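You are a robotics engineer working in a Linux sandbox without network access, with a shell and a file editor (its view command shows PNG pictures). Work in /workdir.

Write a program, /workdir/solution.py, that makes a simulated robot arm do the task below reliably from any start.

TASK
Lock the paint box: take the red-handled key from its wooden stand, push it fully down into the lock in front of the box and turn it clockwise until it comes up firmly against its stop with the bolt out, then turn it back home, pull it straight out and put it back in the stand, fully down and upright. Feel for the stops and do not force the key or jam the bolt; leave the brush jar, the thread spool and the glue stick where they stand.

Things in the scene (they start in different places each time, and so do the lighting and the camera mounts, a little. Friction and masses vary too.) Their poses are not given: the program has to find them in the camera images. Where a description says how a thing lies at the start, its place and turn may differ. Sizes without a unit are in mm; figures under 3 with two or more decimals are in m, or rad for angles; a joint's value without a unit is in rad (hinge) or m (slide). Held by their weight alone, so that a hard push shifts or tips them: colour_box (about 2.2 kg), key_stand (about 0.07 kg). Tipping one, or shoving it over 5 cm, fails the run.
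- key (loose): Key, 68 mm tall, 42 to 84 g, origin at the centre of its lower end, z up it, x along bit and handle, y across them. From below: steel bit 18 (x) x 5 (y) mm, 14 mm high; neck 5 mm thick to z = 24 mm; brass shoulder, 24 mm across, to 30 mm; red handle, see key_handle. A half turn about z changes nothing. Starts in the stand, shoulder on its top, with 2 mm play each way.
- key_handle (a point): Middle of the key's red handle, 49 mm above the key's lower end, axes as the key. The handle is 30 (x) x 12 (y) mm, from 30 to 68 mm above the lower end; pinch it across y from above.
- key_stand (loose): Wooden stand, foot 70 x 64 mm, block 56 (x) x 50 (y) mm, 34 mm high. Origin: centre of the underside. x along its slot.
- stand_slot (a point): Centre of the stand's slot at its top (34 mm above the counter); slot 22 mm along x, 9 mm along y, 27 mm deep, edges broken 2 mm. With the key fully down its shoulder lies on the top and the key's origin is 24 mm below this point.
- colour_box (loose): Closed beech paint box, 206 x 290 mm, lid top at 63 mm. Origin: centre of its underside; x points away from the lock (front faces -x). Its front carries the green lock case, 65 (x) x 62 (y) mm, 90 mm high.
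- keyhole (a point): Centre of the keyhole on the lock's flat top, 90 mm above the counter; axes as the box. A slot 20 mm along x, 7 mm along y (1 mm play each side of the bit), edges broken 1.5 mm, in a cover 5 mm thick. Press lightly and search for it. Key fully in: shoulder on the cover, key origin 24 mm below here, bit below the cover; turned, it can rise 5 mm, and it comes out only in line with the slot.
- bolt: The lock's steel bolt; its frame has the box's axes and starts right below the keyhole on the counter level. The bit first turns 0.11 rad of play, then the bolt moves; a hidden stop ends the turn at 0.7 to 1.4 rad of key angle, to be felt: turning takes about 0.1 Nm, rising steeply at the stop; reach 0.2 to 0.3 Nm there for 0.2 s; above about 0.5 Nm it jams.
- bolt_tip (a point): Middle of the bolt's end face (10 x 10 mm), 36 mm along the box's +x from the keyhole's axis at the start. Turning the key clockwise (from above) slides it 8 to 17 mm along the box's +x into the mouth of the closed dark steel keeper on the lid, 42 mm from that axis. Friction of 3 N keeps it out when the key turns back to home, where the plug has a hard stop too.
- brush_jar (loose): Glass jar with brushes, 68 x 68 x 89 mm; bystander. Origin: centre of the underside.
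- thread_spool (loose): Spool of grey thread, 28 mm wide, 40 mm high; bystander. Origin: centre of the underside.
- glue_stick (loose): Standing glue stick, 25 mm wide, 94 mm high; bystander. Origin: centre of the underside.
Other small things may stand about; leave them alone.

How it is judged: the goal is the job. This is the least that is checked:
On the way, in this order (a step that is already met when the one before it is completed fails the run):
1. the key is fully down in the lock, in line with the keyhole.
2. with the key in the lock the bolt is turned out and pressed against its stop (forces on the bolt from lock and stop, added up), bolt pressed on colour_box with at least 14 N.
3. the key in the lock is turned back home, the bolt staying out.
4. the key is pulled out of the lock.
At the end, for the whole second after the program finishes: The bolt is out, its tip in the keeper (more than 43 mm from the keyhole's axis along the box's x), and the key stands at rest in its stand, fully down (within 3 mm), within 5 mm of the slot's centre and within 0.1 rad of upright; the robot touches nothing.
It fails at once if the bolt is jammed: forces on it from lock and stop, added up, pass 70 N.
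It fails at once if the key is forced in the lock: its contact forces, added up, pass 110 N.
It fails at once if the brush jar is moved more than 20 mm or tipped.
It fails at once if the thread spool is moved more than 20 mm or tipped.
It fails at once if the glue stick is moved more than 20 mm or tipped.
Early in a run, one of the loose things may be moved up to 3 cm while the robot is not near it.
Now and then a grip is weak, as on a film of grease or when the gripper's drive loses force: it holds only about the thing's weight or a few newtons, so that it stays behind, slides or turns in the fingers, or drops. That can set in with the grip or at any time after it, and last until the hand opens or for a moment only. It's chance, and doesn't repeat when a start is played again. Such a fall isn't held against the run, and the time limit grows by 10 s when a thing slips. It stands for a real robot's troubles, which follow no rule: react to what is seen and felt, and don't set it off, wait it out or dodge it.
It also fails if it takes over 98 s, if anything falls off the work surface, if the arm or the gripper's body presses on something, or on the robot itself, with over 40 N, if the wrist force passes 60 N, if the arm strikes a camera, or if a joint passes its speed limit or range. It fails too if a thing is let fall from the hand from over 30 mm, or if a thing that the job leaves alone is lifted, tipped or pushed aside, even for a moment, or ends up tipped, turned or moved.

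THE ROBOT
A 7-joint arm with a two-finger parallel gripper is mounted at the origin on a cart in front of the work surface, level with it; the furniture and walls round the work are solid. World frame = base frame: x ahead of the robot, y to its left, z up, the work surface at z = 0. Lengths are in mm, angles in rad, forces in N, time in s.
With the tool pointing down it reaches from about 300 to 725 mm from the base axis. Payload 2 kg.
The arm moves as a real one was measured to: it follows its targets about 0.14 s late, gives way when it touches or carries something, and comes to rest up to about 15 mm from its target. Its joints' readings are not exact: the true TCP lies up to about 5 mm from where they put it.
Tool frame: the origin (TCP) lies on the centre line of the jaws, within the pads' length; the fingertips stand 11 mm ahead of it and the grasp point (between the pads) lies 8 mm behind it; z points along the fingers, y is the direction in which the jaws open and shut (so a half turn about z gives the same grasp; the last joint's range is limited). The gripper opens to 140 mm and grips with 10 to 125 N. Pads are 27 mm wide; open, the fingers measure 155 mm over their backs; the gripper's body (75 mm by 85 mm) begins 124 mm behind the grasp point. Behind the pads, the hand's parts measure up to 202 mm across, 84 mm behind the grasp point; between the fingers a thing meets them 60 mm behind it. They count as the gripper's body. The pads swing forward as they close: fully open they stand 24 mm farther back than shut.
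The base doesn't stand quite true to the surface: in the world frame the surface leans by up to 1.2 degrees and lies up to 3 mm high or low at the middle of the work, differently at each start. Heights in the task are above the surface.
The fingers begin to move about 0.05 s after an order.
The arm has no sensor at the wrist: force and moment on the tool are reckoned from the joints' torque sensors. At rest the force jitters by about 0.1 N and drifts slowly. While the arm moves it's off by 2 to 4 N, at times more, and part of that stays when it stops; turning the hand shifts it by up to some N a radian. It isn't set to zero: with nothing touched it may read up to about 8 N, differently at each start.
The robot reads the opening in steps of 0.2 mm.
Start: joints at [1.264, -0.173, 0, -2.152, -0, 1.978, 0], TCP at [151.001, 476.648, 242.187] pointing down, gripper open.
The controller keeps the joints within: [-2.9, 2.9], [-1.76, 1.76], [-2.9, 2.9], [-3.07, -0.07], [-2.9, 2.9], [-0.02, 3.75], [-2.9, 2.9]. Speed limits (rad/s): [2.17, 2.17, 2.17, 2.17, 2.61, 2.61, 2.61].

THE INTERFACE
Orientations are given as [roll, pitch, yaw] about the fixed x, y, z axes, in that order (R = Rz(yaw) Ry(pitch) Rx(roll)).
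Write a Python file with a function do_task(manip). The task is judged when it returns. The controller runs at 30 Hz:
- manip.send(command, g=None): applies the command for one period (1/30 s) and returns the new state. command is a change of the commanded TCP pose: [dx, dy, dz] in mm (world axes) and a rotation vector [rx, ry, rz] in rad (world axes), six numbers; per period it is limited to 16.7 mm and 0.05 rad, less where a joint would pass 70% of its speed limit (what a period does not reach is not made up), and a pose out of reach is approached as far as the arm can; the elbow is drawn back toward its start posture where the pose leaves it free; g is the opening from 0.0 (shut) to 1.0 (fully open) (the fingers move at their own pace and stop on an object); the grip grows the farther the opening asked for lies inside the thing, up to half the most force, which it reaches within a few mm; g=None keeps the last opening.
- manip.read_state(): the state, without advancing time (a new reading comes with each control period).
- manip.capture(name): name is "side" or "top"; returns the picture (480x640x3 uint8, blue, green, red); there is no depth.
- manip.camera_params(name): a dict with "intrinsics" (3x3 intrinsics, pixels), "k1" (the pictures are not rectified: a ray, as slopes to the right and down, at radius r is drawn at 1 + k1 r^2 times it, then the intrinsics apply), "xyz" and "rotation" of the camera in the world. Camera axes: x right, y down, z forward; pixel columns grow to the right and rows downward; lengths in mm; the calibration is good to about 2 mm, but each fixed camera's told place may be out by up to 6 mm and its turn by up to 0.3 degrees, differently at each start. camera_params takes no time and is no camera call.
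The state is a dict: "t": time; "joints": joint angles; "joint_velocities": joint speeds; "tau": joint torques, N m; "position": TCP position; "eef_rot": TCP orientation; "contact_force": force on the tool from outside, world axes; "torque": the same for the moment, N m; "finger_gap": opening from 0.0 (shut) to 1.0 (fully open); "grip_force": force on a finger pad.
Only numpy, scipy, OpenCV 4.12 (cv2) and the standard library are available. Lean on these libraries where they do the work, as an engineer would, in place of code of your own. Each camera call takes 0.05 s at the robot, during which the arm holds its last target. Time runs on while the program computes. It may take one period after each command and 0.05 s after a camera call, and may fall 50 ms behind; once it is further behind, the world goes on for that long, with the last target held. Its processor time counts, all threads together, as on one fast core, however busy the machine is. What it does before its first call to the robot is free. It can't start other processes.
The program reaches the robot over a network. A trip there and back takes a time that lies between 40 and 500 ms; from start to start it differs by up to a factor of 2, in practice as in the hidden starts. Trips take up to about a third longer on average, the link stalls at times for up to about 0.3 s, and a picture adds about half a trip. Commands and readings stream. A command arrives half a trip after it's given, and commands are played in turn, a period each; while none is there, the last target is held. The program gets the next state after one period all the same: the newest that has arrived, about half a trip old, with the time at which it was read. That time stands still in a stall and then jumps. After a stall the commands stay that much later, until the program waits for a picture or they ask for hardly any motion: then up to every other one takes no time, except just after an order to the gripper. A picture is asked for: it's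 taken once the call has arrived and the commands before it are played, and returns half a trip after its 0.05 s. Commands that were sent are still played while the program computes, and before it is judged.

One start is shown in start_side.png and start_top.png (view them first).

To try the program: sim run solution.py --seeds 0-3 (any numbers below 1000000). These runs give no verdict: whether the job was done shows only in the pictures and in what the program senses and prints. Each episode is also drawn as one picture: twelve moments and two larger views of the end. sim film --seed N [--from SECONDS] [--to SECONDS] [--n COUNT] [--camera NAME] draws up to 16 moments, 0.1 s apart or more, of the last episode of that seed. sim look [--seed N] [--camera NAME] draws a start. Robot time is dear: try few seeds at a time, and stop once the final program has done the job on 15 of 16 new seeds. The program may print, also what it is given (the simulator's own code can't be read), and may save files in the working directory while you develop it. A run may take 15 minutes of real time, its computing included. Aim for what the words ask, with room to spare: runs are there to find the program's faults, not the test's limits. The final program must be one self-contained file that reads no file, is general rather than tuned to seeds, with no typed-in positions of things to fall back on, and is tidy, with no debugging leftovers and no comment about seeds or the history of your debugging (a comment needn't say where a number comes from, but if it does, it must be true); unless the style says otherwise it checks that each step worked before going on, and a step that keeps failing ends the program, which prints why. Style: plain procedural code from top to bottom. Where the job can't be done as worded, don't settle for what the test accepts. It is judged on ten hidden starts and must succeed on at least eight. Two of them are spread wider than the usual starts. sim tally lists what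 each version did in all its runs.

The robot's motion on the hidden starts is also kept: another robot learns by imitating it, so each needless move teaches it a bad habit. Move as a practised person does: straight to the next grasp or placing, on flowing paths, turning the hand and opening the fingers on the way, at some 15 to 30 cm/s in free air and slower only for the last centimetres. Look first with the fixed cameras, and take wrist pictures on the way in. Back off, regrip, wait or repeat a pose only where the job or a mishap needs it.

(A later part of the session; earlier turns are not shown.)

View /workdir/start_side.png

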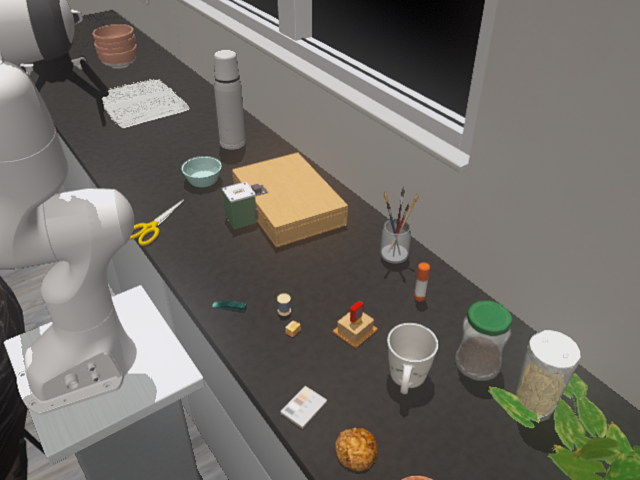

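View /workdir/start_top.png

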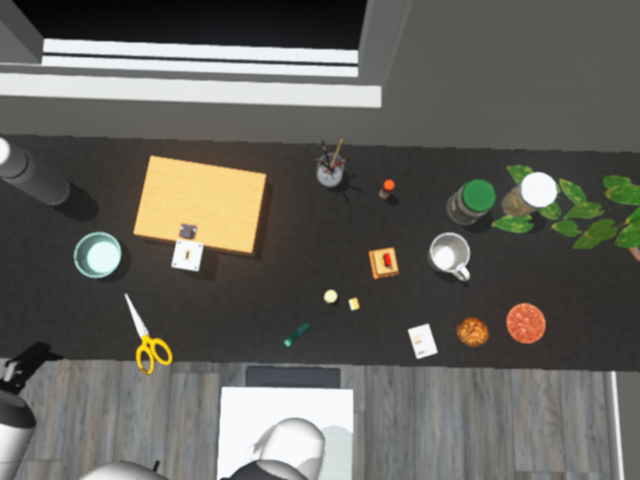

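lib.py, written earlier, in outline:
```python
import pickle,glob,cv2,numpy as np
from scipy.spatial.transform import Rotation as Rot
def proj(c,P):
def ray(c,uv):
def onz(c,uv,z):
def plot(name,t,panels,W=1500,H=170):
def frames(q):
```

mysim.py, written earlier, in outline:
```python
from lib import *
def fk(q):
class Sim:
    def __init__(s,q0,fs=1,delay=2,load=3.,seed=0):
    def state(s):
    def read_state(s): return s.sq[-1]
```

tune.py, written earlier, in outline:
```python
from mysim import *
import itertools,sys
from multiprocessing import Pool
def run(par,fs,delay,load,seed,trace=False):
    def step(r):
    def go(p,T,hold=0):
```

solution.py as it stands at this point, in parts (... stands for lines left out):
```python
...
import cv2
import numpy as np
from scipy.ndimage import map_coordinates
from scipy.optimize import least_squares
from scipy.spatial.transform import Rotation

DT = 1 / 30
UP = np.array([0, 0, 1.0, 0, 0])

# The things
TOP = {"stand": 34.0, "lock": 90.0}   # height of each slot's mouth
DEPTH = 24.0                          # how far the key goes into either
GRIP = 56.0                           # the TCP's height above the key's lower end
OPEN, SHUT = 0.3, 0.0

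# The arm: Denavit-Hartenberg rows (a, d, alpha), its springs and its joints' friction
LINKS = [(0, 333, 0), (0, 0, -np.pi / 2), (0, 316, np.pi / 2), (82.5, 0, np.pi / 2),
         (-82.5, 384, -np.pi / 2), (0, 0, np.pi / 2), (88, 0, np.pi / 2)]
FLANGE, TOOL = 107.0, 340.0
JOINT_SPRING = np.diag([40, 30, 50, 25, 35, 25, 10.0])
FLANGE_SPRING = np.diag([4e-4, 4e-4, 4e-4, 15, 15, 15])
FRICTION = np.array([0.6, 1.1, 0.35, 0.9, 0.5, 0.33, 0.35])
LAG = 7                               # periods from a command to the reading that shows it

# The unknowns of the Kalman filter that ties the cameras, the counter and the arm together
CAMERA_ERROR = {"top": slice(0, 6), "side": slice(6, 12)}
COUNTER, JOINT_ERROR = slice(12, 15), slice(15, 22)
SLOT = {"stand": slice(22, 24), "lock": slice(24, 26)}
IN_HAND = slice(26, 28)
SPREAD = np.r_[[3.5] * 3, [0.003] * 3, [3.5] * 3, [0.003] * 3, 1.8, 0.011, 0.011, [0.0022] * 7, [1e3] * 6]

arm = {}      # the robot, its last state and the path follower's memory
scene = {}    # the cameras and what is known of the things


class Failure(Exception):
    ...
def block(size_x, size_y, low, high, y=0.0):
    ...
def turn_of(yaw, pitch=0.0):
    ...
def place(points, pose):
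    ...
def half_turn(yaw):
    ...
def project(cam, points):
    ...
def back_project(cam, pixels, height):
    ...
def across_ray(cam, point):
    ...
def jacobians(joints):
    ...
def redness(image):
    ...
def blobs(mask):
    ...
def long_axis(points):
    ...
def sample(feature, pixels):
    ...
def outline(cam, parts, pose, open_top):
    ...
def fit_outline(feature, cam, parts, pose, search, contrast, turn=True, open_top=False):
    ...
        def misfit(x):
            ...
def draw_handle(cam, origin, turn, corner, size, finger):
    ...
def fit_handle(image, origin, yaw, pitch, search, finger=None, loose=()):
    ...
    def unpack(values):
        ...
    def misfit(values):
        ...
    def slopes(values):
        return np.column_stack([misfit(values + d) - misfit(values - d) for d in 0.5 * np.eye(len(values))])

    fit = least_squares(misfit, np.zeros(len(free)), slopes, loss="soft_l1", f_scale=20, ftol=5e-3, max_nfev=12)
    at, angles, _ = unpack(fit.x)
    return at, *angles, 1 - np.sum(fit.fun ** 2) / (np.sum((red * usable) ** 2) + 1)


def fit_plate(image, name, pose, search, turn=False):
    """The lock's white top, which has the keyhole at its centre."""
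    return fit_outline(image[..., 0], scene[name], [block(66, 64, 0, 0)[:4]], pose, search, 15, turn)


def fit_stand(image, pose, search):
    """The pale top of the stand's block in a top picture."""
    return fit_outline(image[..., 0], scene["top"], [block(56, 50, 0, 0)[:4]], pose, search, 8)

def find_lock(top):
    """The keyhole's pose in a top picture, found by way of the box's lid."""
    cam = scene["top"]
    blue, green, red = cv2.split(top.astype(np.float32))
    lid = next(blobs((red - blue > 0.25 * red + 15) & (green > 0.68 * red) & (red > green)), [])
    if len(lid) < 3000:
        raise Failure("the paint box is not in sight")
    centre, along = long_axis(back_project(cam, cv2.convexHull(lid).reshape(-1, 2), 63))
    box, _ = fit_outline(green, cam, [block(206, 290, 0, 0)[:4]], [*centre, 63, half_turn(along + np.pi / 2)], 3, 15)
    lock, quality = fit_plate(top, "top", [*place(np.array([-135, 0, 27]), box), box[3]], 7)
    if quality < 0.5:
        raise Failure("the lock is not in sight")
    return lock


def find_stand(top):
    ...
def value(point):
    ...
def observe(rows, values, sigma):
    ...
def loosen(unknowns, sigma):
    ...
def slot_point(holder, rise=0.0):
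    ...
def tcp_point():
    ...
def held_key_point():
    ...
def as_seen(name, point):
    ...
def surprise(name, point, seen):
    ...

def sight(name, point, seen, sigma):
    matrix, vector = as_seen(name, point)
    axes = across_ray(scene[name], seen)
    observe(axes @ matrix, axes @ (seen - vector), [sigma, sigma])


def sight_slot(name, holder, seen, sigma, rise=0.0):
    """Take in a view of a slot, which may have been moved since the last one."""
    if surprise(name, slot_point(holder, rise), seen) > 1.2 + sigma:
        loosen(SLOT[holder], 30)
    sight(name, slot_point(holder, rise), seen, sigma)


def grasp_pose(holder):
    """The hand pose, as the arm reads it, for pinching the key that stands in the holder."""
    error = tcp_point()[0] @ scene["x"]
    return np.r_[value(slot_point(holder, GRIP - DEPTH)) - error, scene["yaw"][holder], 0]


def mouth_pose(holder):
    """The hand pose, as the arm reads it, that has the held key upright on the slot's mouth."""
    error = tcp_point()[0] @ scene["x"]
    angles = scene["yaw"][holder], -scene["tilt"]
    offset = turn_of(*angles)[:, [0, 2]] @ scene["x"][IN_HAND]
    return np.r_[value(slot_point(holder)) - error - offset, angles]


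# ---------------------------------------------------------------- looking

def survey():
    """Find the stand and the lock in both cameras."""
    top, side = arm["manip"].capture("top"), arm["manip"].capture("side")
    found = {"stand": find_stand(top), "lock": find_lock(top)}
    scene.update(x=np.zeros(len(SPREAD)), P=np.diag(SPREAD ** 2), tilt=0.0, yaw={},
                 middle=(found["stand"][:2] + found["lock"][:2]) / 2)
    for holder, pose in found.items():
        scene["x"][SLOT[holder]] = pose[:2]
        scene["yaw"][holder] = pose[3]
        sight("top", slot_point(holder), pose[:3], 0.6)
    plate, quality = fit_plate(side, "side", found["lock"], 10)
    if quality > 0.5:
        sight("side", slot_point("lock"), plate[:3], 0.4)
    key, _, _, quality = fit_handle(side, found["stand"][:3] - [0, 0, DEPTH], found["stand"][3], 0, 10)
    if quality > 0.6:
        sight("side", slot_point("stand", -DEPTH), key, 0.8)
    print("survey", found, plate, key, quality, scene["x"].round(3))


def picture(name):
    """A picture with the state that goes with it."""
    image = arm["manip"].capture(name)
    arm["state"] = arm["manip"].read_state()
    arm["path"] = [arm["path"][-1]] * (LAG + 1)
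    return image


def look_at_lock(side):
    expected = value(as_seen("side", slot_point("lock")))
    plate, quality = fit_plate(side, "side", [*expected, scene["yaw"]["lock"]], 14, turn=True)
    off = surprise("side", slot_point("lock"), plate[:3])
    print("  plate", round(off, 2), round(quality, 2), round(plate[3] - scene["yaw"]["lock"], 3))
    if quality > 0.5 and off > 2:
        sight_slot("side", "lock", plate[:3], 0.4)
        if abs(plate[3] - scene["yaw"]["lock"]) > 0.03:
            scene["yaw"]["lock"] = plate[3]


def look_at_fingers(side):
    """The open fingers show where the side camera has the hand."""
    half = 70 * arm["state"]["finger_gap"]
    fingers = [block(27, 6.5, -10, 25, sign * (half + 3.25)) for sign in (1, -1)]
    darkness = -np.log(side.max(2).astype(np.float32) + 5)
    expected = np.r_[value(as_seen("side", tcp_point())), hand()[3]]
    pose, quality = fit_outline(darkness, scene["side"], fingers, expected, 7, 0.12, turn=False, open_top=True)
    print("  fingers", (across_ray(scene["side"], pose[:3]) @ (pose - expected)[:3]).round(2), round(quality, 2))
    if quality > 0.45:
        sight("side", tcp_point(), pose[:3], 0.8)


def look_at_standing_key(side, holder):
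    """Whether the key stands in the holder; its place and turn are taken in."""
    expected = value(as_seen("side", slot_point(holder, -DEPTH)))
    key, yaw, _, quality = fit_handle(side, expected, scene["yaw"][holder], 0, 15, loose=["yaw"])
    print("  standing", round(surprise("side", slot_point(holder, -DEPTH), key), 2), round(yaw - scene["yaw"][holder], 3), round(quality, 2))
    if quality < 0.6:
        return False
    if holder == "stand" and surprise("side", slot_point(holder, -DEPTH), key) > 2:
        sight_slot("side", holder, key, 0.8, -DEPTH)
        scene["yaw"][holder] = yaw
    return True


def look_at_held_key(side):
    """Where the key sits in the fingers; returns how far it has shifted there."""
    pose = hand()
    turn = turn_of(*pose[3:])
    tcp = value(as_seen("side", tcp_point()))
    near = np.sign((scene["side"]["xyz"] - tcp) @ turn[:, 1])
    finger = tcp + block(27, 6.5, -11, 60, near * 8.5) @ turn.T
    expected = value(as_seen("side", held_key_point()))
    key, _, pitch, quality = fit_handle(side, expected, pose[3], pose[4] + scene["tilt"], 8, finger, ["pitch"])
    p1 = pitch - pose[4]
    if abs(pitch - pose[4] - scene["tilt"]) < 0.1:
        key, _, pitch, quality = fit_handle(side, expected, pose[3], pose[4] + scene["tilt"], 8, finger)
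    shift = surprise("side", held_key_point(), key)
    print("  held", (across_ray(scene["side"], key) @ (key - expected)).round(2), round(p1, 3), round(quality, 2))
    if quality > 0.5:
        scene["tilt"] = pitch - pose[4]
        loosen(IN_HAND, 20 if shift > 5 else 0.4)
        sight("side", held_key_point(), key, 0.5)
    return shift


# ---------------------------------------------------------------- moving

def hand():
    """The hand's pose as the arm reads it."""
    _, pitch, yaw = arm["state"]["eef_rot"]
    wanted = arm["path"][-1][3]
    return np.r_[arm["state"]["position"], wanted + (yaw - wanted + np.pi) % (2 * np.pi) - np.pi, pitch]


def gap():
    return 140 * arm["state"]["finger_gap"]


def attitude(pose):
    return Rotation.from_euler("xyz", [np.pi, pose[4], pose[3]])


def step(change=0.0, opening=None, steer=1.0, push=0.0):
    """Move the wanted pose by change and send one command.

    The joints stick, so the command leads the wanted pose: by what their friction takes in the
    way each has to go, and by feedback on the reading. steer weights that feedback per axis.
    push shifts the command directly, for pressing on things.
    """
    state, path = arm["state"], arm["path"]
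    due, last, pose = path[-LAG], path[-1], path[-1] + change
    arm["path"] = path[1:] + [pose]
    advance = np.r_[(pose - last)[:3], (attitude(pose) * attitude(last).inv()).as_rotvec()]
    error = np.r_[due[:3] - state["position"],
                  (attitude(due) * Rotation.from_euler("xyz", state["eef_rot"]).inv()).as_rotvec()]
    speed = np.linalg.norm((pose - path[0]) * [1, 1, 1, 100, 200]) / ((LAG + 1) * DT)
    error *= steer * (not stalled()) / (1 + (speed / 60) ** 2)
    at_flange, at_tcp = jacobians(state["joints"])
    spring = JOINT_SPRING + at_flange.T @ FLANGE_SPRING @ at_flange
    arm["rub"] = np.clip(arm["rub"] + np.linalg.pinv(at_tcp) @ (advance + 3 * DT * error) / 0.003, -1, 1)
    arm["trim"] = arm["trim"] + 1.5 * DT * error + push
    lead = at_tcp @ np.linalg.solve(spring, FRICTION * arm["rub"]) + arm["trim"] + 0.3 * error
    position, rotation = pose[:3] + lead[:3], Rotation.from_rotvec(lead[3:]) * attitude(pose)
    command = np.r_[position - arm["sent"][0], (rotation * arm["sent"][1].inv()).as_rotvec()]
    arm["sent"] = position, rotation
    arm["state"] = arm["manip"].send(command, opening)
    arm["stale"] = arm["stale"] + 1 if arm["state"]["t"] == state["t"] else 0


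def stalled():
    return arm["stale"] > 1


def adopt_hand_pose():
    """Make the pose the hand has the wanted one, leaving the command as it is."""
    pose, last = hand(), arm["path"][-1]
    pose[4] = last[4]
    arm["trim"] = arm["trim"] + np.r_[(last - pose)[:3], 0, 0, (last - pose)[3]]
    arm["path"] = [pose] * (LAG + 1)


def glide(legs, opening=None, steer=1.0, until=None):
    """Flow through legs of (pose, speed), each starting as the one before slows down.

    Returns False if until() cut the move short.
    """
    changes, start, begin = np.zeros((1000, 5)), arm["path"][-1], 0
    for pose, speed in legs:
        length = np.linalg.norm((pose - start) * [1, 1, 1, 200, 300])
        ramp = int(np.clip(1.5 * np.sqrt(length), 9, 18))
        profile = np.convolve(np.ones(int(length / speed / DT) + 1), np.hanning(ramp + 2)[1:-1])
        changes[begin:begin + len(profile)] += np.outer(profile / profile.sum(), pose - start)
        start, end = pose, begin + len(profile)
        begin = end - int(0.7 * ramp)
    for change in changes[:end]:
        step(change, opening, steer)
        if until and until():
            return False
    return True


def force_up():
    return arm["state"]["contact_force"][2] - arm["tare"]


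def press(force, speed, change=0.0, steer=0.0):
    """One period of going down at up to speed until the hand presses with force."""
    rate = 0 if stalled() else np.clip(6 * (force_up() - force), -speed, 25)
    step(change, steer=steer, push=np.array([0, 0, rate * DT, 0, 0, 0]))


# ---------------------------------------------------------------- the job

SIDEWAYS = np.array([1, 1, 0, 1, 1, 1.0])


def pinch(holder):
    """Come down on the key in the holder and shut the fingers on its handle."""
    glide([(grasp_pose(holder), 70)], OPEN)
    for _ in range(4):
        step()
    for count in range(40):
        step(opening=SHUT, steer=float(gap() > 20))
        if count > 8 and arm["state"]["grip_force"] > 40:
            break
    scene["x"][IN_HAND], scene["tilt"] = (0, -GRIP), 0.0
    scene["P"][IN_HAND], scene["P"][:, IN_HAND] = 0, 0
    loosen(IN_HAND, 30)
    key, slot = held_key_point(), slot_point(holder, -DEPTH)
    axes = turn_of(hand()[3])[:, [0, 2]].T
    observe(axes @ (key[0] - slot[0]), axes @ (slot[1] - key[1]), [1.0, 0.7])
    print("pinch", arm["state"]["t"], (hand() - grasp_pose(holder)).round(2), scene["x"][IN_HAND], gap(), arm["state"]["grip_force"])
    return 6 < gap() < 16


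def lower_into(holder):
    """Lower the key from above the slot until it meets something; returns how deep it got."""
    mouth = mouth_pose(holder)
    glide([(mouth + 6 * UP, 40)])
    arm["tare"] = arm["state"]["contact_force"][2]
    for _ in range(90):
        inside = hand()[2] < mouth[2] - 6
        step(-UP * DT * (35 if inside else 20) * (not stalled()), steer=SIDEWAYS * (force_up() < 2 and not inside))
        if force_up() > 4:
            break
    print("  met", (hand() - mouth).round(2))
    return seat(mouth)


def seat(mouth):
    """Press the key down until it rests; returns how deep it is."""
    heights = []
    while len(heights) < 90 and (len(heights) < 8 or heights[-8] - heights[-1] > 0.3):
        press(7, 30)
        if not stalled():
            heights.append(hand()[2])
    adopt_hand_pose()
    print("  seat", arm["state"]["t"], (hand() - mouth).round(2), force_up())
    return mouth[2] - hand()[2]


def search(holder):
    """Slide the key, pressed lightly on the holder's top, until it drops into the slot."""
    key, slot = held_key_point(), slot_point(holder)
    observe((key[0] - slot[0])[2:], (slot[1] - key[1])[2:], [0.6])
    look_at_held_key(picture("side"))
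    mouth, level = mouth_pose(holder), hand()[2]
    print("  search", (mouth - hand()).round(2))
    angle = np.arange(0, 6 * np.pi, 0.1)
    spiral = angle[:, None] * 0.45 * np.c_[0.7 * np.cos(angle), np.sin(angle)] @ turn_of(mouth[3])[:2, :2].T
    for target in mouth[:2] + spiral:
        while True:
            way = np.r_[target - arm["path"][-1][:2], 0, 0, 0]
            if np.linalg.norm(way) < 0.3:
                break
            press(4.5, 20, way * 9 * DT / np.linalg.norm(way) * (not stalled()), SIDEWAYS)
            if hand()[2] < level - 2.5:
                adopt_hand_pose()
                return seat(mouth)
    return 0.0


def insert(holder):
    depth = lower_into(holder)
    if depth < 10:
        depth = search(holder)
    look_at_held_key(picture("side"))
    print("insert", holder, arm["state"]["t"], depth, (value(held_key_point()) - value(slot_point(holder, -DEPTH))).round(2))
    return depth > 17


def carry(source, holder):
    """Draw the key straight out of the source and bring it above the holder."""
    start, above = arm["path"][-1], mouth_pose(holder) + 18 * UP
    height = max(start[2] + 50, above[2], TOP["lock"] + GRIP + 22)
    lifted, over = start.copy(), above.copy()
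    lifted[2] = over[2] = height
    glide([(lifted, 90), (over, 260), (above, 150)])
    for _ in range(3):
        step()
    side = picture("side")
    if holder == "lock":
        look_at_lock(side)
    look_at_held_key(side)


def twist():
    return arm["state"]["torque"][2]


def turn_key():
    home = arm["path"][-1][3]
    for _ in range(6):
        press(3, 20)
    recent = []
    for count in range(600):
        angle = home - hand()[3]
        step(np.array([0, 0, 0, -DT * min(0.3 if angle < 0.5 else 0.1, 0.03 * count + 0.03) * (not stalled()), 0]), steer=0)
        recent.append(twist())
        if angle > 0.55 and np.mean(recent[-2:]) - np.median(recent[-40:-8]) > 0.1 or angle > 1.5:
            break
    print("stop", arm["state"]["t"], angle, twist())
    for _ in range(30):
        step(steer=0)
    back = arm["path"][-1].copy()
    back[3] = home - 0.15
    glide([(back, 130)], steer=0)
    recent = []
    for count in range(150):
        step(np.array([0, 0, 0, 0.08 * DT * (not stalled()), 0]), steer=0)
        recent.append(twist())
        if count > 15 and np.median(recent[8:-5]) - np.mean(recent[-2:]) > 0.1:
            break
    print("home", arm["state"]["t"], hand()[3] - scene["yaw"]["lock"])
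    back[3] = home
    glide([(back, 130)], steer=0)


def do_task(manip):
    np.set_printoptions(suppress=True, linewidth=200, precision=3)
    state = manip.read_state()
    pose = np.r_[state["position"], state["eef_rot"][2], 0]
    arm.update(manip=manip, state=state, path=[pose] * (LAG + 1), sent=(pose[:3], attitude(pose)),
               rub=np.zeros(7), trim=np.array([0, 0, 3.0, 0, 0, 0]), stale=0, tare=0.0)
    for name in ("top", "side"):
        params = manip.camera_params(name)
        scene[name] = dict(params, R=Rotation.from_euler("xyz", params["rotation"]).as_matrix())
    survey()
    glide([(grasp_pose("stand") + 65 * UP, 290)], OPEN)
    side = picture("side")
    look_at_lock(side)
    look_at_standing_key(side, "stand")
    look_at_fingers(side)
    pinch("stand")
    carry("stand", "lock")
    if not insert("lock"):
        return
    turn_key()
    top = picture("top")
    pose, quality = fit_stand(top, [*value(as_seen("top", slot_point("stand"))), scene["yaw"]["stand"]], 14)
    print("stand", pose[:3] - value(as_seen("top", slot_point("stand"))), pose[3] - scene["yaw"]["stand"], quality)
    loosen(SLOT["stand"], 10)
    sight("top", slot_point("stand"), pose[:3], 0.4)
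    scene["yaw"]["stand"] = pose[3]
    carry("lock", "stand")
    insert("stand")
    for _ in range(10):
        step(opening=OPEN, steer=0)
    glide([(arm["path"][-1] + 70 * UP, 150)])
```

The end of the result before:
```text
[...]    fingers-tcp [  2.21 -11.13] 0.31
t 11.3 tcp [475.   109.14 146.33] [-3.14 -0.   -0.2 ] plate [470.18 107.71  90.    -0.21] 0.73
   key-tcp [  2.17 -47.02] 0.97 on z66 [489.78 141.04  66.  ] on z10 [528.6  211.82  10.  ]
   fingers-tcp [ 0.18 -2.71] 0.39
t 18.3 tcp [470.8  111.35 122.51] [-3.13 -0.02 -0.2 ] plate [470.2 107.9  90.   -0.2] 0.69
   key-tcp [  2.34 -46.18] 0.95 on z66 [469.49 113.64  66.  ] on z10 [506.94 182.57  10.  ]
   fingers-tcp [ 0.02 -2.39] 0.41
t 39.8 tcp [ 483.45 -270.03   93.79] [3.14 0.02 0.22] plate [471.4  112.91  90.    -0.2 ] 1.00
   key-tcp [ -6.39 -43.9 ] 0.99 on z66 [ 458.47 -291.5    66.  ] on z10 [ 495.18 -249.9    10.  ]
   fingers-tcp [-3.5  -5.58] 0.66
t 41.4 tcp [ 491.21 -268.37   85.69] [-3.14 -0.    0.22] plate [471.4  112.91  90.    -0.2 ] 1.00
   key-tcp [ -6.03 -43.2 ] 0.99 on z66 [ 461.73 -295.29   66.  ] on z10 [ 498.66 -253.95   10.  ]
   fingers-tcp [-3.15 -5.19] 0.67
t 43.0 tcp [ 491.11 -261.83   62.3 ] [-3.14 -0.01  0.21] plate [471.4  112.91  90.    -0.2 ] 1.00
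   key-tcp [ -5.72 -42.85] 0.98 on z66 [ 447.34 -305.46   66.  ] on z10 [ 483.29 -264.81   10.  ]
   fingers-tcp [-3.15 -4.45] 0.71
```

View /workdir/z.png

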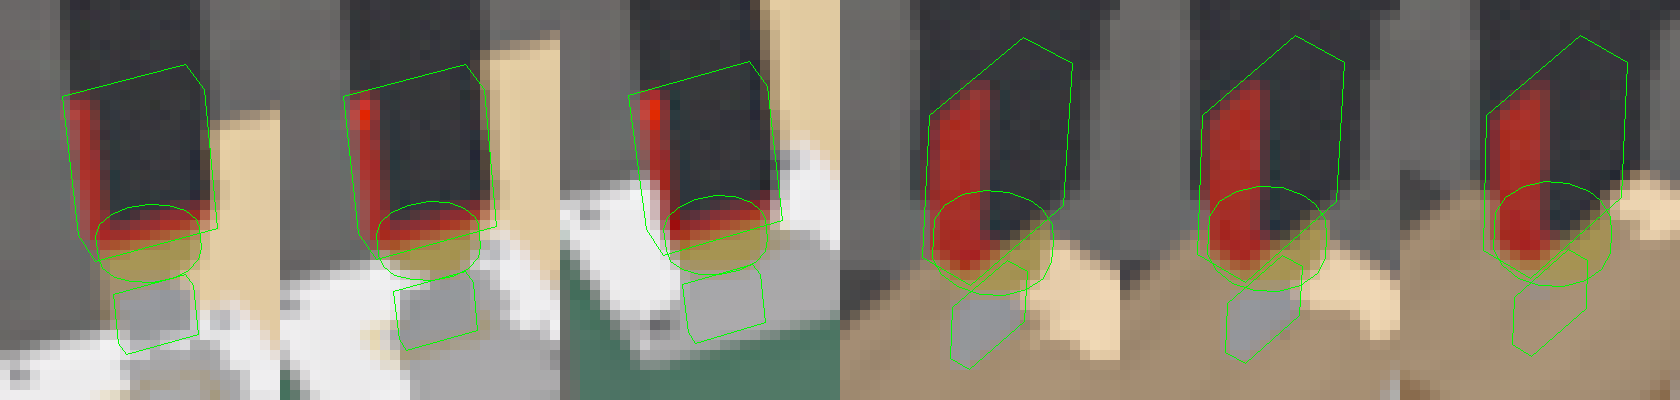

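```bash
cd /workdir; cat > v4.py <<'E'
from lib import D
import pickle
from solution import *
np.set_printoptions(suppress=True,linewidth=220,precision=2)
def screws(im,cam,p):
    a=np.arange(-6,6.1,.5);X,Y=np.meshgrid(a,a*1.2);o=[]
    for sx in(-26,26):
        for sy in(-25,25):
            c=np.array([sx,sy,0.])
            for _ in range(3):
                P=np.stack([X,Y,0*X],-1)+c;v=sample(im[...,0].astype(float),project(cam,place(P,p)))
                w=(np.percentile(v,80)-v-15).clip(0)*(np.hypot(X,Y/1.2)<4.5);c=(P*w[...,None]).sum((0,1))/w.sum()
            o.append(c)
    return place(np.mean(o,0),p)
V={'top':lambda im,c,L:fit_outline(im[...,0],c,[block(66,64,0,0)[:4]],L,10,15,False)}
for th in (0,3,5):
  V['log%d'%th]=lambda im,c,L,th=th:fit_outline(np.log(im[...,0]+10.),c,[block(66,64,-th,0)],L,10,.15,False)
R={k:[] for k in V}
for d in D:
    for n in('top','side'): scene[n]=dict(d[n+'_p'],R=Rotation.from_euler('xyz',d[n+'_p']['rotation']).as_matrix())
    L=find_lock(d['top']);c=scene['side'];s=screws(d['side'],c,V['top'](d['side'],c,L)[0])
    for k in V: p,q=V[k](d['side'],c,L);R[k].append([*(p[:2]-s[:2]),q])
for k in R: print(k,np.mean(R[k],0),np.std(R[k],0))
log,pics,cams=pickle.load(open('data/r85382.pkl','rb'))
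for n in cams: scene[n]=dict(cams[n],R=Rotation.from_euler('xyz',cams[n]['rotation']).as_matrix())
L=find_lock(pics[0][1])
for i in (2,3,4,5):
    print([np.r_[p[:2],q] for p,q in (V[k](pics[i][1],scene['side'],L) for k in V)])
E
python3 v4.py
```

```text
top [-0.65 -1.    0.99] [0.16 0.45 0.01]
log0 [-0.93 -1.56  0.99] [0.19 0.65 0.01]
log3 [-0.06  0.19  0.99] [0.18 0.75 0.02]
log5 [0.54 1.37 0.99] [0.18 0.79 0.02]
[array([471.26, 112.94,   1.  ]), array([470.97, 112.03,   1.  ]), array([471.8 , 113.62,   1.  ]), array([472.42, 114.91,   0.99])]
[array([470.33, 108.33,   0.76]), array([470.21, 109.03,   0.73]), array([471.4 , 111.93,   0.87]), array([472.13, 113.71,   0.92])]
[array([470.19, 107.71,   0.74]), array([470.15, 108.81,   0.73]), array([471.61, 112.94,   0.91]), array([472.31, 114.48,   0.96])]
[array([470.22, 107.91,   0.69]), array([470.08, 108.3 ,   0.71]), array([471.53, 112.28,   0.85]), array([472.2 , 113.87,   0.86])]
```

```bash
cd /workdir; cat > ed.py <<'E'
s=open('solution.py').read()
def rep(a,b):
    global s
    assert s.count(a)==1,a
    s=s.replace(a,b)
rep('''def fit_plate(image, name, pose, search, turn=False):
    """The lock's white top, which has the keyhole at its centre."""
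    return fit_outline(image[..., 0], scene[name], [block(66, 64, 0, 0)[:4]], pose, search, 15, turn)
''','''def fit_plate(side, pose, search, turn=False):
    """The lock's white cover in a side picture; the logarithm evens out the arm's shadow."""
    return fit_outline(np.log(side[..., 0] + 10.0), scene["side"], [block(66, 64, -3.5, 0)], pose, search, 0.15, turn)
''')
rep('''    lock, quality = fit_plate(top, "top", [*place(np.array([-135, 0, 27]), box), box[3]], 7)
''','''    guess = [*place(np.array([-135, 0, 27]), box), box[3]]
    lock, quality = fit_outline(blue, cam, [block(66, 64, 0, 0)[:4]], guess, 7, 15, turn=False)
''')
rep("GRIP = 56.0 ","GRIP = 57.0 ")
rep("LAG = 7 ","LAG = 8 ")
rep("[0.0022] * 7","[0.0028] * 7")
s=s[:s.index("# ---------------------------------------------------------------- looking")]
s+='''# ---------------------------------------------------------------- looking

def picture(name):
    """A picture; the arm's state is brought up to date with it."""
    image = arm["manip"].capture(name)
    arm["state"] = arm["manip"].read_state()
    arm["path"] = [arm["path"][-1]] * (LAG + 1)
    return image


def survey():
    """Find the stand and the lock in both cameras."""
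    top, side = picture("top"), picture("side")
    found = {"stand": find_stand(top), "lock": find_lock(top)}
    scene.update(x=np.zeros(len(SPREAD)), P=np.diag(SPREAD ** 2), tilt=0.0, yaw={},
                 middle=(found["stand"][:2] + found["lock"][:2]) / 2)
    for holder, pose in found.items():
        scene["x"][SLOT[holder]] = pose[:2]
        scene["yaw"][holder] = pose[3]
        sight("top", slot_point(holder), pose[:3], 0.6)
    plate, quality = fit_plate(side, found["lock"], 10)
    if quality > 0.5:
        sight("side", slot_point("lock"), plate[:3], 0.4)
    key, _, _, quality = fit_handle(side, found["stand"][:3] - [0, 0, DEPTH], found["stand"][3], 0, 10)
    if quality > 0.6:
        sight("side", slot_point("stand", -DEPTH), key, 0.8)


def look_at_lock(side):
    """Follow the box if it has been moved."""
    expected = value(as_seen("side", slot_point("lock")))
    plate, quality = fit_plate(side, [*expected, scene["yaw"]["lock"]], 14, turn=True)
    print("  plate", round(surprise("side", slot_point("lock"), plate[:3]), 2), round(quality, 2), round(plate[3] - scene["yaw"]["lock"], 3))  #D
    if quality > 0.6 and surprise("side", slot_point("lock"), plate[:3]) > 2.2:
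        loosen(SLOT["lock"], 30)
        sight("side", slot_point("lock"), plate[:3], 0.4)
        if abs(plate[3] - scene["yaw"]["lock"]) > 0.03:
            scene["yaw"]["lock"] = plate[3]


def look_at_stand(top):
    """Find the empty stand again: taking the key may have shifted it."""
    expected = value(as_seen("top", slot_point("stand")))
    pose, quality = fit_stand(top, [*expected, scene["yaw"]["stand"]], 14)
    print("  stand", pose[:2] - expected[:2], round(pose[3] - scene["yaw"]["stand"], 3), quality)  #D
    if quality > 0.6:
        loosen(SLOT["stand"], 10)
        sight("top", slot_point("stand"), pose[:3], 0.4)
        scene["yaw"]["stand"] = pose[3]


def look_at_fingers(side):
    """The open fingers show where the side camera has the hand."""
    fingers = [block(27, 6.5, -10, 25, sign * (gap() / 2 + 3.25)) for sign in (1, -1)]
    darkness = -np.log(side.max(2) + 5.0)
    expected = np.r_[value(as_seen("side", tcp_point())), hand()[3]]
    pose, quality = fit_outline(darkness, scene["side"], fingers, expected, 7, 0.12, turn=False, open_top=True)
    print("  fingers", (across_ray(scene["side"], pose[:3]) @ (pose - expected)[:3]).round(2), round(quality, 2))  #D
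    if quality > 0.45:
        sight("side", tcp_point(), pose[:3], 0.8)


def look_at_standing_key(side, holder):
    """Whether the key stands in the holder; if that is the stand, it may have been moved."""
    point = slot_point(holder, -DEPTH)
    key, yaw, _, quality = fit_handle(side, value(as_seen("side", point)), scene["yaw"][holder], 0, 15, loose=["yaw"])
    off = surprise("side", point, key)
    print("  standing", round(off, 2), round(yaw - scene["yaw"][holder], 3), round(quality, 2))  #D
    if quality > 0.7 and holder == "stand" and off > 1.5:
        loosen(SLOT[holder], 30)
        sight("side", point, key, 0.8)
        scene["yaw"][holder] = yaw
    return quality > 0.7 and (holder == "stand" or off < 6)


def look_at_held_key(side):
    """Take in where the key is in the fingers, in which it may have slid or turned."""
    pose = hand()
    turn = turn_of(*pose[3:])
    tcp = value(as_seen("side", tcp_point()))
    near = np.sign((scene["side"]["xyz"] - tcp) @ turn[:, 1])
    finger = tcp + block(27, 6.5, -11, 60, near * 8.5) @ turn.T
    expected, pitch = value(as_seen("side", held_key_point())), pose[4] + scene["tilt"]
    key, _, fitted, quality = fit_handle(side, expected, pose[3], pitch, 8, finger, ["pitch"])
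    p1 = fitted - pose[4]  #D
    if abs(fitted - pitch) < 0.08:
        key, _, fitted, quality = fit_handle(side, expected, pose[3], pitch, 8, finger)
    if quality > 0.5:
        scene["tilt"] = fitted - pose[4]
        loosen(IN_HAND, 0.7 + max(0, surprise("side", held_key_point(), key) - 4))
        sight("side", held_key_point(), key, 0.5)
    print("  held", (across_ray(scene["side"], key) @ (key - expected)).round(2), round(p1, 3), round(quality, 2), scene["x"][IN_HAND])  #D


# ---------------------------------------------------------------- moving

def hand():
    """The hand's pose as the arm reads it."""
    _, pitch, yaw = arm["state"]["eef_rot"]
    wanted = arm["path"][-1][3]
    return np.r_[arm["state"]["position"], wanted + (yaw - wanted + np.pi) % (2 * np.pi) - np.pi, pitch]


def gap():
    return 140 * arm["state"]["finger_gap"]


def stalled():
    return arm["stale"] > 1


def attitude(pose):
    return Rotation.from_euler("xyz", [np.pi, pose[4], pose[3]])


def twist(to, start):
    """The shift and the rotation vector from one hand pose to another."""
    return np.r_[(to - start)[:3], (attitude(to) * attitude(start).inv()).as_rotvec()]


def step(change=0.0, opening=None, steer=1.0, sink=None):
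    """Move the wanted pose by change and send one command.

    The joints stick, so the command leads the wanted pose: by what their friction takes in the
    way each has to go, and by feedback on the reading. steer weights that feedback per axis.
    sink lowers the command further, for pressing on things; without it the pressure eases off.
    """
    state, path = arm["state"], arm["path"]
    due, pose = path[-LAG], path[-1] + change
    arm["path"] = path[1:] + [pose]
    error = np.r_[due[:3] - state["position"],
                  (attitude(due) * Rotation.from_euler("xyz", state["eef_rot"]).inv()).as_rotvec()]
    # Error along the path is mostly delay, and is not corrected.
    scale = np.array([1, 1, 1, 200, 200, 200])
    travel = twist(pose, path[0]) * scale / ((LAG + 1) * DT)
    error -= travel / scale * (travel @ (error * scale)) / (travel @ travel + 15 ** 2)
    error *= steer * (not stalled()) / (1 + travel @ travel / 120 ** 2)
    at_flange, at_tcp = jacobians(state["joints"])
    spring = JOINT_SPRING + at_flange.T @ FLANGE_SPRING @ at_flange
    arm["rub"] = np.clip(arm["rub"] + np.linalg.pinv(at_tcp) @ (twist(pose, path[-1]) + 3 * DT * error) / 0.003, -1, 1)
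    arm["trim"] = arm["trim"] + 1.5 * DT * error
    arm["load"] = 0.85 * arm["load"] if sink is None else arm["load"] * [0.9, 0.9, 1, 0.9, 0.9, 0.9] - [0, 0, sink, 0, 0, 0]
    lead = at_tcp @ np.linalg.solve(spring, FRICTION * arm["rub"]) + arm["trim"] + arm["load"] + 0.3 * error
    position, rotation = pose[:3] + lead[:3], Rotation.from_rotvec(lead[3:]) * attitude(pose)
    command = np.r_[position - arm["sent"][0], (rotation * arm["sent"][1].inv()).as_rotvec()]
    arm["sent"] = position, rotation
    arm["state"] = arm["manip"].send(command, opening)
    arm["stale"] = arm["stale"] + 1 if arm["state"]["t"] == state["t"] else 0


def adopt_hand_position(trim):
    """Make the place the hand is in the wanted one. What the command had beyond trim counts as load."""
    last = arm["path"][-1]
    pose = np.r_[hand()[:3], last[3:]]
    arm["load"] = arm["load"] + twist(last, pose) + arm["trim"] - trim
    arm["path"], arm["trim"] = [pose] * (LAG + 1), trim


def plan(legs):
    """The changes per period that flow through legs of (pose, speed), each starting as the last slows."""
    changes, start, begin, end = np.zeros((1500, 5)), arm["path"][-1], 0, 0
    for pose, speed in legs:
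        length = np.linalg.norm((pose - start) * [1, 1, 1, 200, 300])
        ramp = int(np.clip(2 * np.sqrt(length), 8, 20))
        profile = np.convolve(np.ones(int(length / speed / DT) + 1), np.hanning(ramp + 2)[1:-1])
        changes[begin:begin + len(profile)] += np.outer(profile / profile.sum(), pose - start)
        start, end, begin = pose, max(end, begin + len(profile)), begin + len(profile) - ramp
    return changes[:end]


def glide(legs, opening=None, until=None):
    """Move through free air. Returns False if until() made the hand stop short."""
    for change in plan(legs):
        step(change, opening)
        if until and until():
            for share in np.linspace(0.9, 0.1, 8):
                step(change * share)
            return False
    return True


def settle():
    """Let the arm catch up with its commands."""
    for _ in range(20):
        before = hand()[:3]
        step()
        if not arm["stale"] and np.linalg.norm(hand()[:3] - before) < 0.25:
            return


def work_fingers(opening, periods, **how):
    """Open or shut the fingers at an easy pace."""
    for share in np.linspace(arm["state"]["finger_gap"], opening, periods + 1)[1:]:
        step(opening=share, **how)


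def force_up():
    return arm["state"]["contact_force"][2] - arm["tare"]


def press(force, change=0.0, steer=0.0):
    """One period of going down until the hand presses with force."""
    step(change, steer=steer, sink=0 if stalled() else DT * np.clip(6 * (force - force_up()), -25, 30))


# ---------------------------------------------------------------- the job

def empty():
    return gap() < 4


def grip_weak():
    return arm["state"]["grip_force"] < 35 or gap() > 13


def key_shifted():
    return abs(scene["tilt"]) > 0.08 or np.abs(scene["x"][IN_HAND] - (0, -GRIP)).max() > 7


def key_height(holder):
    """How far the held key's lower end is above the slot's mouth."""
    return value(held_key_point())[2] - value(slot_point(holder))[2]


def pinch(holder, yaw=None):
    """Bring the open fingers round the handle of the key in the holder and shut them."""
    pose = grasp_pose(holder)
    if yaw is not None:
        pose[3] = yaw
    glide([(pose, 70)], OPEN)
    work_fingers(0.1, 11)
    work_fingers(SHUT, 3, steer=0)
    for _ in range(15):
        step(opening=SHUT, steer=0)
        if not grip_weak():
            break
    scene["x"][IN_HAND], scene["tilt"] = (0, -GRIP), 0.0
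    scene["P"][IN_HAND], scene["P"][:, IN_HAND] = 0, 0
    loosen(IN_HAND, 30)
    key, slot = held_key_point(), slot_point(holder, -DEPTH)
    axes = turn_of(hand()[3])[:, [0, 2]].T
    observe(axes @ (key[0] - slot[0]), axes @ (slot[1] - key[1]), [1.0, 0.7])
    print("pinch", arm["state"]["t"], (hand() - pose).round(2), scene["x"][IN_HAND], gap(), arm["state"]["grip_force"])  #D
    return not empty() and not grip_weak()


def regrip(holder, yaw=None):
    """Let go of the key that stands in the holder and take it afresh."""
    for _ in range(TRIES):
        print(f"taking a fresh grip on the key in the {holder}")
        work_fingers(OPEN, 8, steer=0)
        if pinch(holder, yaw):
            return
    raise Failure(f"no firm grip on the key in the {holder}")


def fetch(holder):
    """Go to the key that should stand in the holder and take hold of it; False if it isn't there."""
    above = grasp_pose(holder) + 65 * UP
    legs = [(above, 290)]
    if arm["path"][-1][2] < above[2] - 10:
        legs.insert(0, (arm["path"][-1] + (above[2] - arm["path"][-1][2]) * UP, 150))
    glide(legs, OPEN)
    settle()
    side = picture("side")
    look_at_lock(side)
    if not look_at_standing_key(side, holder):
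        return False
    look_at_fingers(side)
    aside = grasp_pose(holder) + 65 * UP
    if np.linalg.norm((aside - hand())[:2]) > 12:
        glide([(aside - 20 * UP, 100)])
    if not pinch(holder):
        regrip(holder)
    return True


def carry(holder):
    """Lift the key straight up and bring it above the holder; False if it left the fingers."""
    start, above = arm["path"][-1], mouth_pose(holder) + 20 * UP
    lifted, over = start.copy(), above.copy()
    lifted[2] = over[2] = mouth_pose("lock")[2] + 32
    if not glide([(lifted, 110), (over, 260), (above, 130)], until=empty):
        return False
    settle()
    side = picture("side")
    if holder == "lock":
        look_at_lock(side)
    look_at_held_key(side)
    return not empty()


def seat(trim):
    """Press the key down until it rests."""
    heights = []
    while len(heights) < 75 and (len(heights) < 6 or heights[-6] - heights[-1] > 0.3 or force_up() < 4.5):
        press(7)
        if not stalled():
            heights.append(hand()[2])
    adopt_hand_position(trim)


def lower_into(holder):
    """Lower the key from above the slot until it meets something."""
    mouth = mouth_pose(holder)
    changes = plan([(mouth + 5 * UP, 35), (mouth - 45 * UP, 24)])
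    forces = []
    for change in changes:
        height = hand()[2] - mouth[2]
        if height > 9 or not forces:
            forces.append(arm["state"]["contact_force"][2])
            arm["tare"] = np.median(forces[-8:])
        while stalled():
            step(steer=0)
        step(change, steer=SIDEWAYS * (force_up() < 2 and height > -5))
        if force_up() > 4 or empty():
            break
    print("  met", (hand() - mouth).round(2))  #D


def search(holder, trim):
    """Slide the key, pressed lightly on the holder's top, until it drops into the slot."""
    key, slot = held_key_point(), slot_point(holder)
    loosen(IN_HAND, 0.5)
    observe((key[0] - slot[0])[2:], (slot[1] - key[1])[2:] - 0.4, [0.6])
    mouth, level = mouth_pose(holder), hand()[2]
    print("  search", (mouth - hand()).round(2))  #D
    for target in mouth[:2] + SWEEP @ turn_of(mouth[3])[:2, :2].T:
        while np.linalg.norm(way := target - arm["path"][-1][:2]) > 0.3:
            press(4, np.r_[way * 8 * DT / np.linalg.norm(way) * (not stalled()), 0, 0, 0], SIDEWAYS)
            if hand()[2] < level - 2.5 or empty():
                print("  drop", (hand() - mouth).round(2))  #D
                adopt_hand_position(trim)
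                return


def insert(holder):
    """Put the key that hangs above the holder fully into it; returns whether it is seen to be in."""
    trim = arm["trim"]
    lower_into(holder)
    for searches_left in (2, 1, 0):
        seat(trim)
        if empty():
            return False
        look_at_held_key(picture("side"))
        height = key_height(holder)
        print("  seat", holder, arm["state"]["t"], (value(held_key_point()) - value(slot_point(holder, -DEPTH))).round(2))  #D
        if height < 6 - DEPTH:
            key, slot = held_key_point(), slot_point(holder, -DEPTH)
            observe(key[0] - slot[0], slot[1] - key[1], [0.8, 0.8, 0.3] if holder == "lock" else [1.5, 1.5, 0.3])
            return True
        if height < -8:
            print("the key is only part of the way in")
            regrip(holder)
        elif searches_left:
            search(holder, trim)
    return False


def recover_key(last):
    """Get the key back after it has left the fingers; returns the holder it then stands in."""
    print("the key has left the fingers")
    if fetch(last):
        return last
    raise Failure("the key is lost")


def move_key(source, holder):
    """Take the pinched key from the source to the holder and put it fully in."""
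    for _ in range(TRIES + 1):
        if carry(holder) and insert(holder):
            return
        if empty():
            nearest = min(TOP, key=lambda name: np.linalg.norm((grasp_pose(name) - hand())[:2]))
            if recover_key(nearest) == holder:
                return
    raise Failure(f"the key will not go into the {holder}")


def key_angle():
    """How far the hand has turned clockwise from the line of the keyhole."""
    return scene["yaw"]["lock"] - hand()[3]


def turn_step(rate):
    """One period of turning the key clockwise about its own axis, with light pressure down."""
    yaw = arm["path"][-1][3]
    change = -rate * DT * (not stalled())
    swing = (turn_of(yaw) - turn_of(yaw + change))[:, 0] * scene["x"][IN_HAND][0]
    step(np.r_[swing, change, 0], steer=0, sink=0)
    return arm["state"]["torque"][2]


def turn_to_stop():
    """Turn clockwise until the stop is felt and lean on it; False if the grip gives or no stop comes.

    The moment's reading drifts, so the stop is told by its rise over the moment of turning.
    """
    moments, rate, level, held = [], 0.0, None, 0
    for _ in range(600):
        moments.append(turn_step(rate))
        angle = key_angle()
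        if grip_weak() or angle > 1.75:
            return False
        if stalled():
            moments.pop()
            continue
        moment = np.mean(moments[-2:])
        if level is None:
            rate += np.clip((0.45 if angle < 0.45 else 0.17) - rate, -0.04, 0.04)
            if angle > 0.6 and len(moments) > 20 and moment - np.median(moments[-24:-8]) > 0.06:
                level, met = np.median(moments[-24:-8]), angle
                moments += [moment] * 2
                rate, since = 0.0, 0
                print("  felt", arm["state"]["t"], round(angle, 3), round(level, 3))  #D
            continue
        rise, since = moment - level, since + 1
        rate = np.clip(0.8 * (STOP_RISE - rise), -0.08, 0.12) * min(1, since / LAG) ** 2
        held = held + 1 if rise > STOP_RISE - 0.035 else 0
        if held >= 12:
            print("stop", arm["state"]["t"], round(angle, 3), round(rise, 3), round(max(moments[-since:]) - level, 3))  #D
            return True
        if since > LAG and rise < 0.04 or angle > met + 0.25:
            level = None
    return False


def turn_home():
    """Turn back until the plug's stop is felt, then line the bit up with the slot; False if the grip gives."""
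    moments, rate = [], 0.0
    for _ in range(300):
        moments.append(turn_step(rate))
        angle = key_angle()
        if grip_weak():
            return False
        rate += np.clip(-np.clip(2.2 * (angle - 0.05), 0.17, 0.9) - rate, -0.08, 0.08)
        if angle < -0.2 or angle < -0.03 and np.median(moments[-16:-5]) - np.mean(moments[-2:]) > 0.045:
            break
    print("home", arm["state"]["t"], round(angle, 3))  #D
    line = np.r_[arm["path"][-1][:3], scene["yaw"]["lock"], 0]
    for change in plan([(line, 120)]):
        turn_step(-change[3] / DT) if not stalled() else step(change, steer=0, sink=0)
    return True


def with_fresh_grips(action, trouble):
    """Do a turn in the lock, taking the key afresh and pressing it down whenever the grip has given."""
    for _ in range(TRIES):
        if not (grip_weak() or key_shifted()) and action():
            return
        regrip("lock", scene["yaw"]["lock"] - max(0, min(key_angle(), 1.4) - 0.3))
        arm["tare"] = arm["state"]["contact_force"][2]
        seat(arm["trim"])
    raise Failure(trouble)


def let_go():
    """Leave the key in the stand and check that it stands there."""
    work_fingers(OPEN, 9, steer=0)
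    glide([(arm["path"][-1] + 65 * UP, 150)])
    return look_at_standing_key(picture("side"), "stand")


def do_task(manip):
    np.set_printoptions(suppress=True, linewidth=200, precision=2)  #D
    state = manip.read_state()
    pose = np.r_[state["position"], state["eef_rot"][2], 0]
    arm.update(manip=manip, state=state, path=[pose] * (LAG + 1), sent=(pose[:3], attitude(pose)),
               rub=np.zeros(7), trim=np.array([0, 0, 3.0, 0, 0, 0]), load=np.zeros(6), stale=0, tare=0.0)
    for name in ("top", "side"):
        params = manip.camera_params(name)
        scene[name] = dict(params, R=Rotation.from_euler("xyz", params["rotation"]).as_matrix())
    try:
        survey()
        if not fetch("stand"):
            raise Failure("the key is not in its stand")
        move_key("stand", "lock")
        look_at_stand(picture("top"))
        with_fresh_grips(turn_to_stop, "the bolt's stop was not felt")
        with_fresh_grips(turn_home, "the key will not turn back")
        move_key("lock", "stand")
        if not let_go():
            raise Failure("the key is not seen standing in its stand")
        print("the box is locked and the key is back in its stand")
    except Failure as failure:
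        print("stopped:", failure)
'''
rep('''OPEN, SHUT = 0.3, 0.0
''','''OPEN, SHUT = 0.3, 0.0
STOP_RISE = 0.17                      # N m at the bolt's stop, over the 0.1 or so that turning takes
SWEEP = np.array([(0, 0), (0, 3), (0, -4), (2.5, -4), (2.5, 5), (-2.5, 5), (-2.5, -6), (0, -7), (0, 8)])
SIDEWAYS = np.array([1, 1, 0, 1, 1, 1.0])
TRIES = 3
''')
i=s.index("def sight_slot");j=s.index("def grasp_pose");s=s[:i]+s[j:]
open('solution.py','w').write(s)
E
python3 ed.py; cat > t3.py <<'E'
from mysim import *
import solution as S
from solution import glide,settle,UP,arm,plan,step
from tune import CASES
np.set_printoptions(precision=1,suppress=True,linewidth=200)
P=[]
for fs,delay,load,seed in CASES:
    rng=np.random.default_rng(seed)
    m=Sim(np.array([1.264,-.173,0,-2.152,0,1.978,0]),fs,delay+1,load*.7);st=m.read_state();L=[]
    snd=m.send
    def send(c,g=None):
        s=snd(c);L.append(s['position']-arm['path'][-S.LAG][:3]);return s
    m.send=send
    pose=np.r_[st['position'],1.264,0]
    arm.update(manip=m,state=st,path=[pose]*(S.LAG+1),sent=(pose[:3],S.attitude(pose)),rub=np.zeros(7),trim=np.array([0,0,3.,0,0,0]),load=np.zeros(6),stale=0)
    def pic():
        for _ in range(5): arm['state']=m.send(np.zeros(6))
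        arm['path']=[arm['path'][-1]]*(S.LAG+1)
    K0=np.array([rng.uniform(420,580),rng.uniform(-280,-120),67,rng.uniform(-.4,.4),0]);H=np.array([rng.uniform(400,520),rng.uniform(50,250),147,rng.uniform(-.2,.2),0])
    E=[];e=lambda p:E.append((S.hand()-p)[:3])
    glide([(K0+65*UP,290)]);settle();pic();K0[:3]+=rng.normal(0,3,3);glide([(K0,70)])
    for _ in range(10): step()
    e(K0)
    for T in (H,K0+24*UP):
        a=arm['path'][-1].copy();b=T.copy();a[2]=b[2]=179
        glide([(a,110),(b,260),(T+20*UP,130)]);settle();pic();e(T+20*UP)
        T=T+[*rng.normal(0,2,3),0,0]
        for c in plan([(T+5*UP,35),(T-45*UP,24)]):
            step(c,steer=S.SIDEWAYS)
            if S.hand()[2]<T[2]: break
        e(T);glide([(T-24*UP,30)]);settle()
    print(*E,m.t);P.append(('',np.array(L).clip(-8,8)))
n=min(len(p[1]) for p in P);plot('p.png',np.arange(n)/30,[(a,b[:n]) for a,b in P])
E
OMP_NUM_THREADS=1 python3 t3.py
```

View /workdir/p.png

```text
[ 0.   0.6 -1.3] [0.3 1.9 0.2] [-0.6  0.1 -0.3] [ 1.7  0.2 -1.7] [-0.  -0.  -0.4] 18.366666666666738
[-0.1 -0.  -1.6] [ 1.4  1.9 -0.9] [ 0.  -0.5 -0.3] [ 0.7  0.2 -2.5] [-0.3 -0.1 -0.3] 15.899999999999954
[-0.2 -0.3 -0.7] [-0.4  2.2  0.3] [-0.4  1.1 -0.5] [ 1.3 -1.  -1.7] [-0.1  0.  -0.3] 18.2333333333334
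[-0.7 -1.  -1.9] [ 1.3  1.8 -1. ] [ 0.6  0.3 -0.6] [ 0.9 -0.7 -1. ] [ 0.2 -0.2 -0.4] 17.866666666666713
[ 0.6  1.3 -1.7] [-1.6 -1.1  0.2] [-0.3 -0.3 -0.1] [ 1.6  0.6 -1.4] [ 0.1 -0.4 -0.2] 18.03333333333339
[-0.   0.3 -0.5] [-1.3 -2.7  0.9] [-0.4  0.6 -0.6] [ 1.6 -0.5 -1.5] [ 0.2  0.7 -0.4] 15.699999999999955
```

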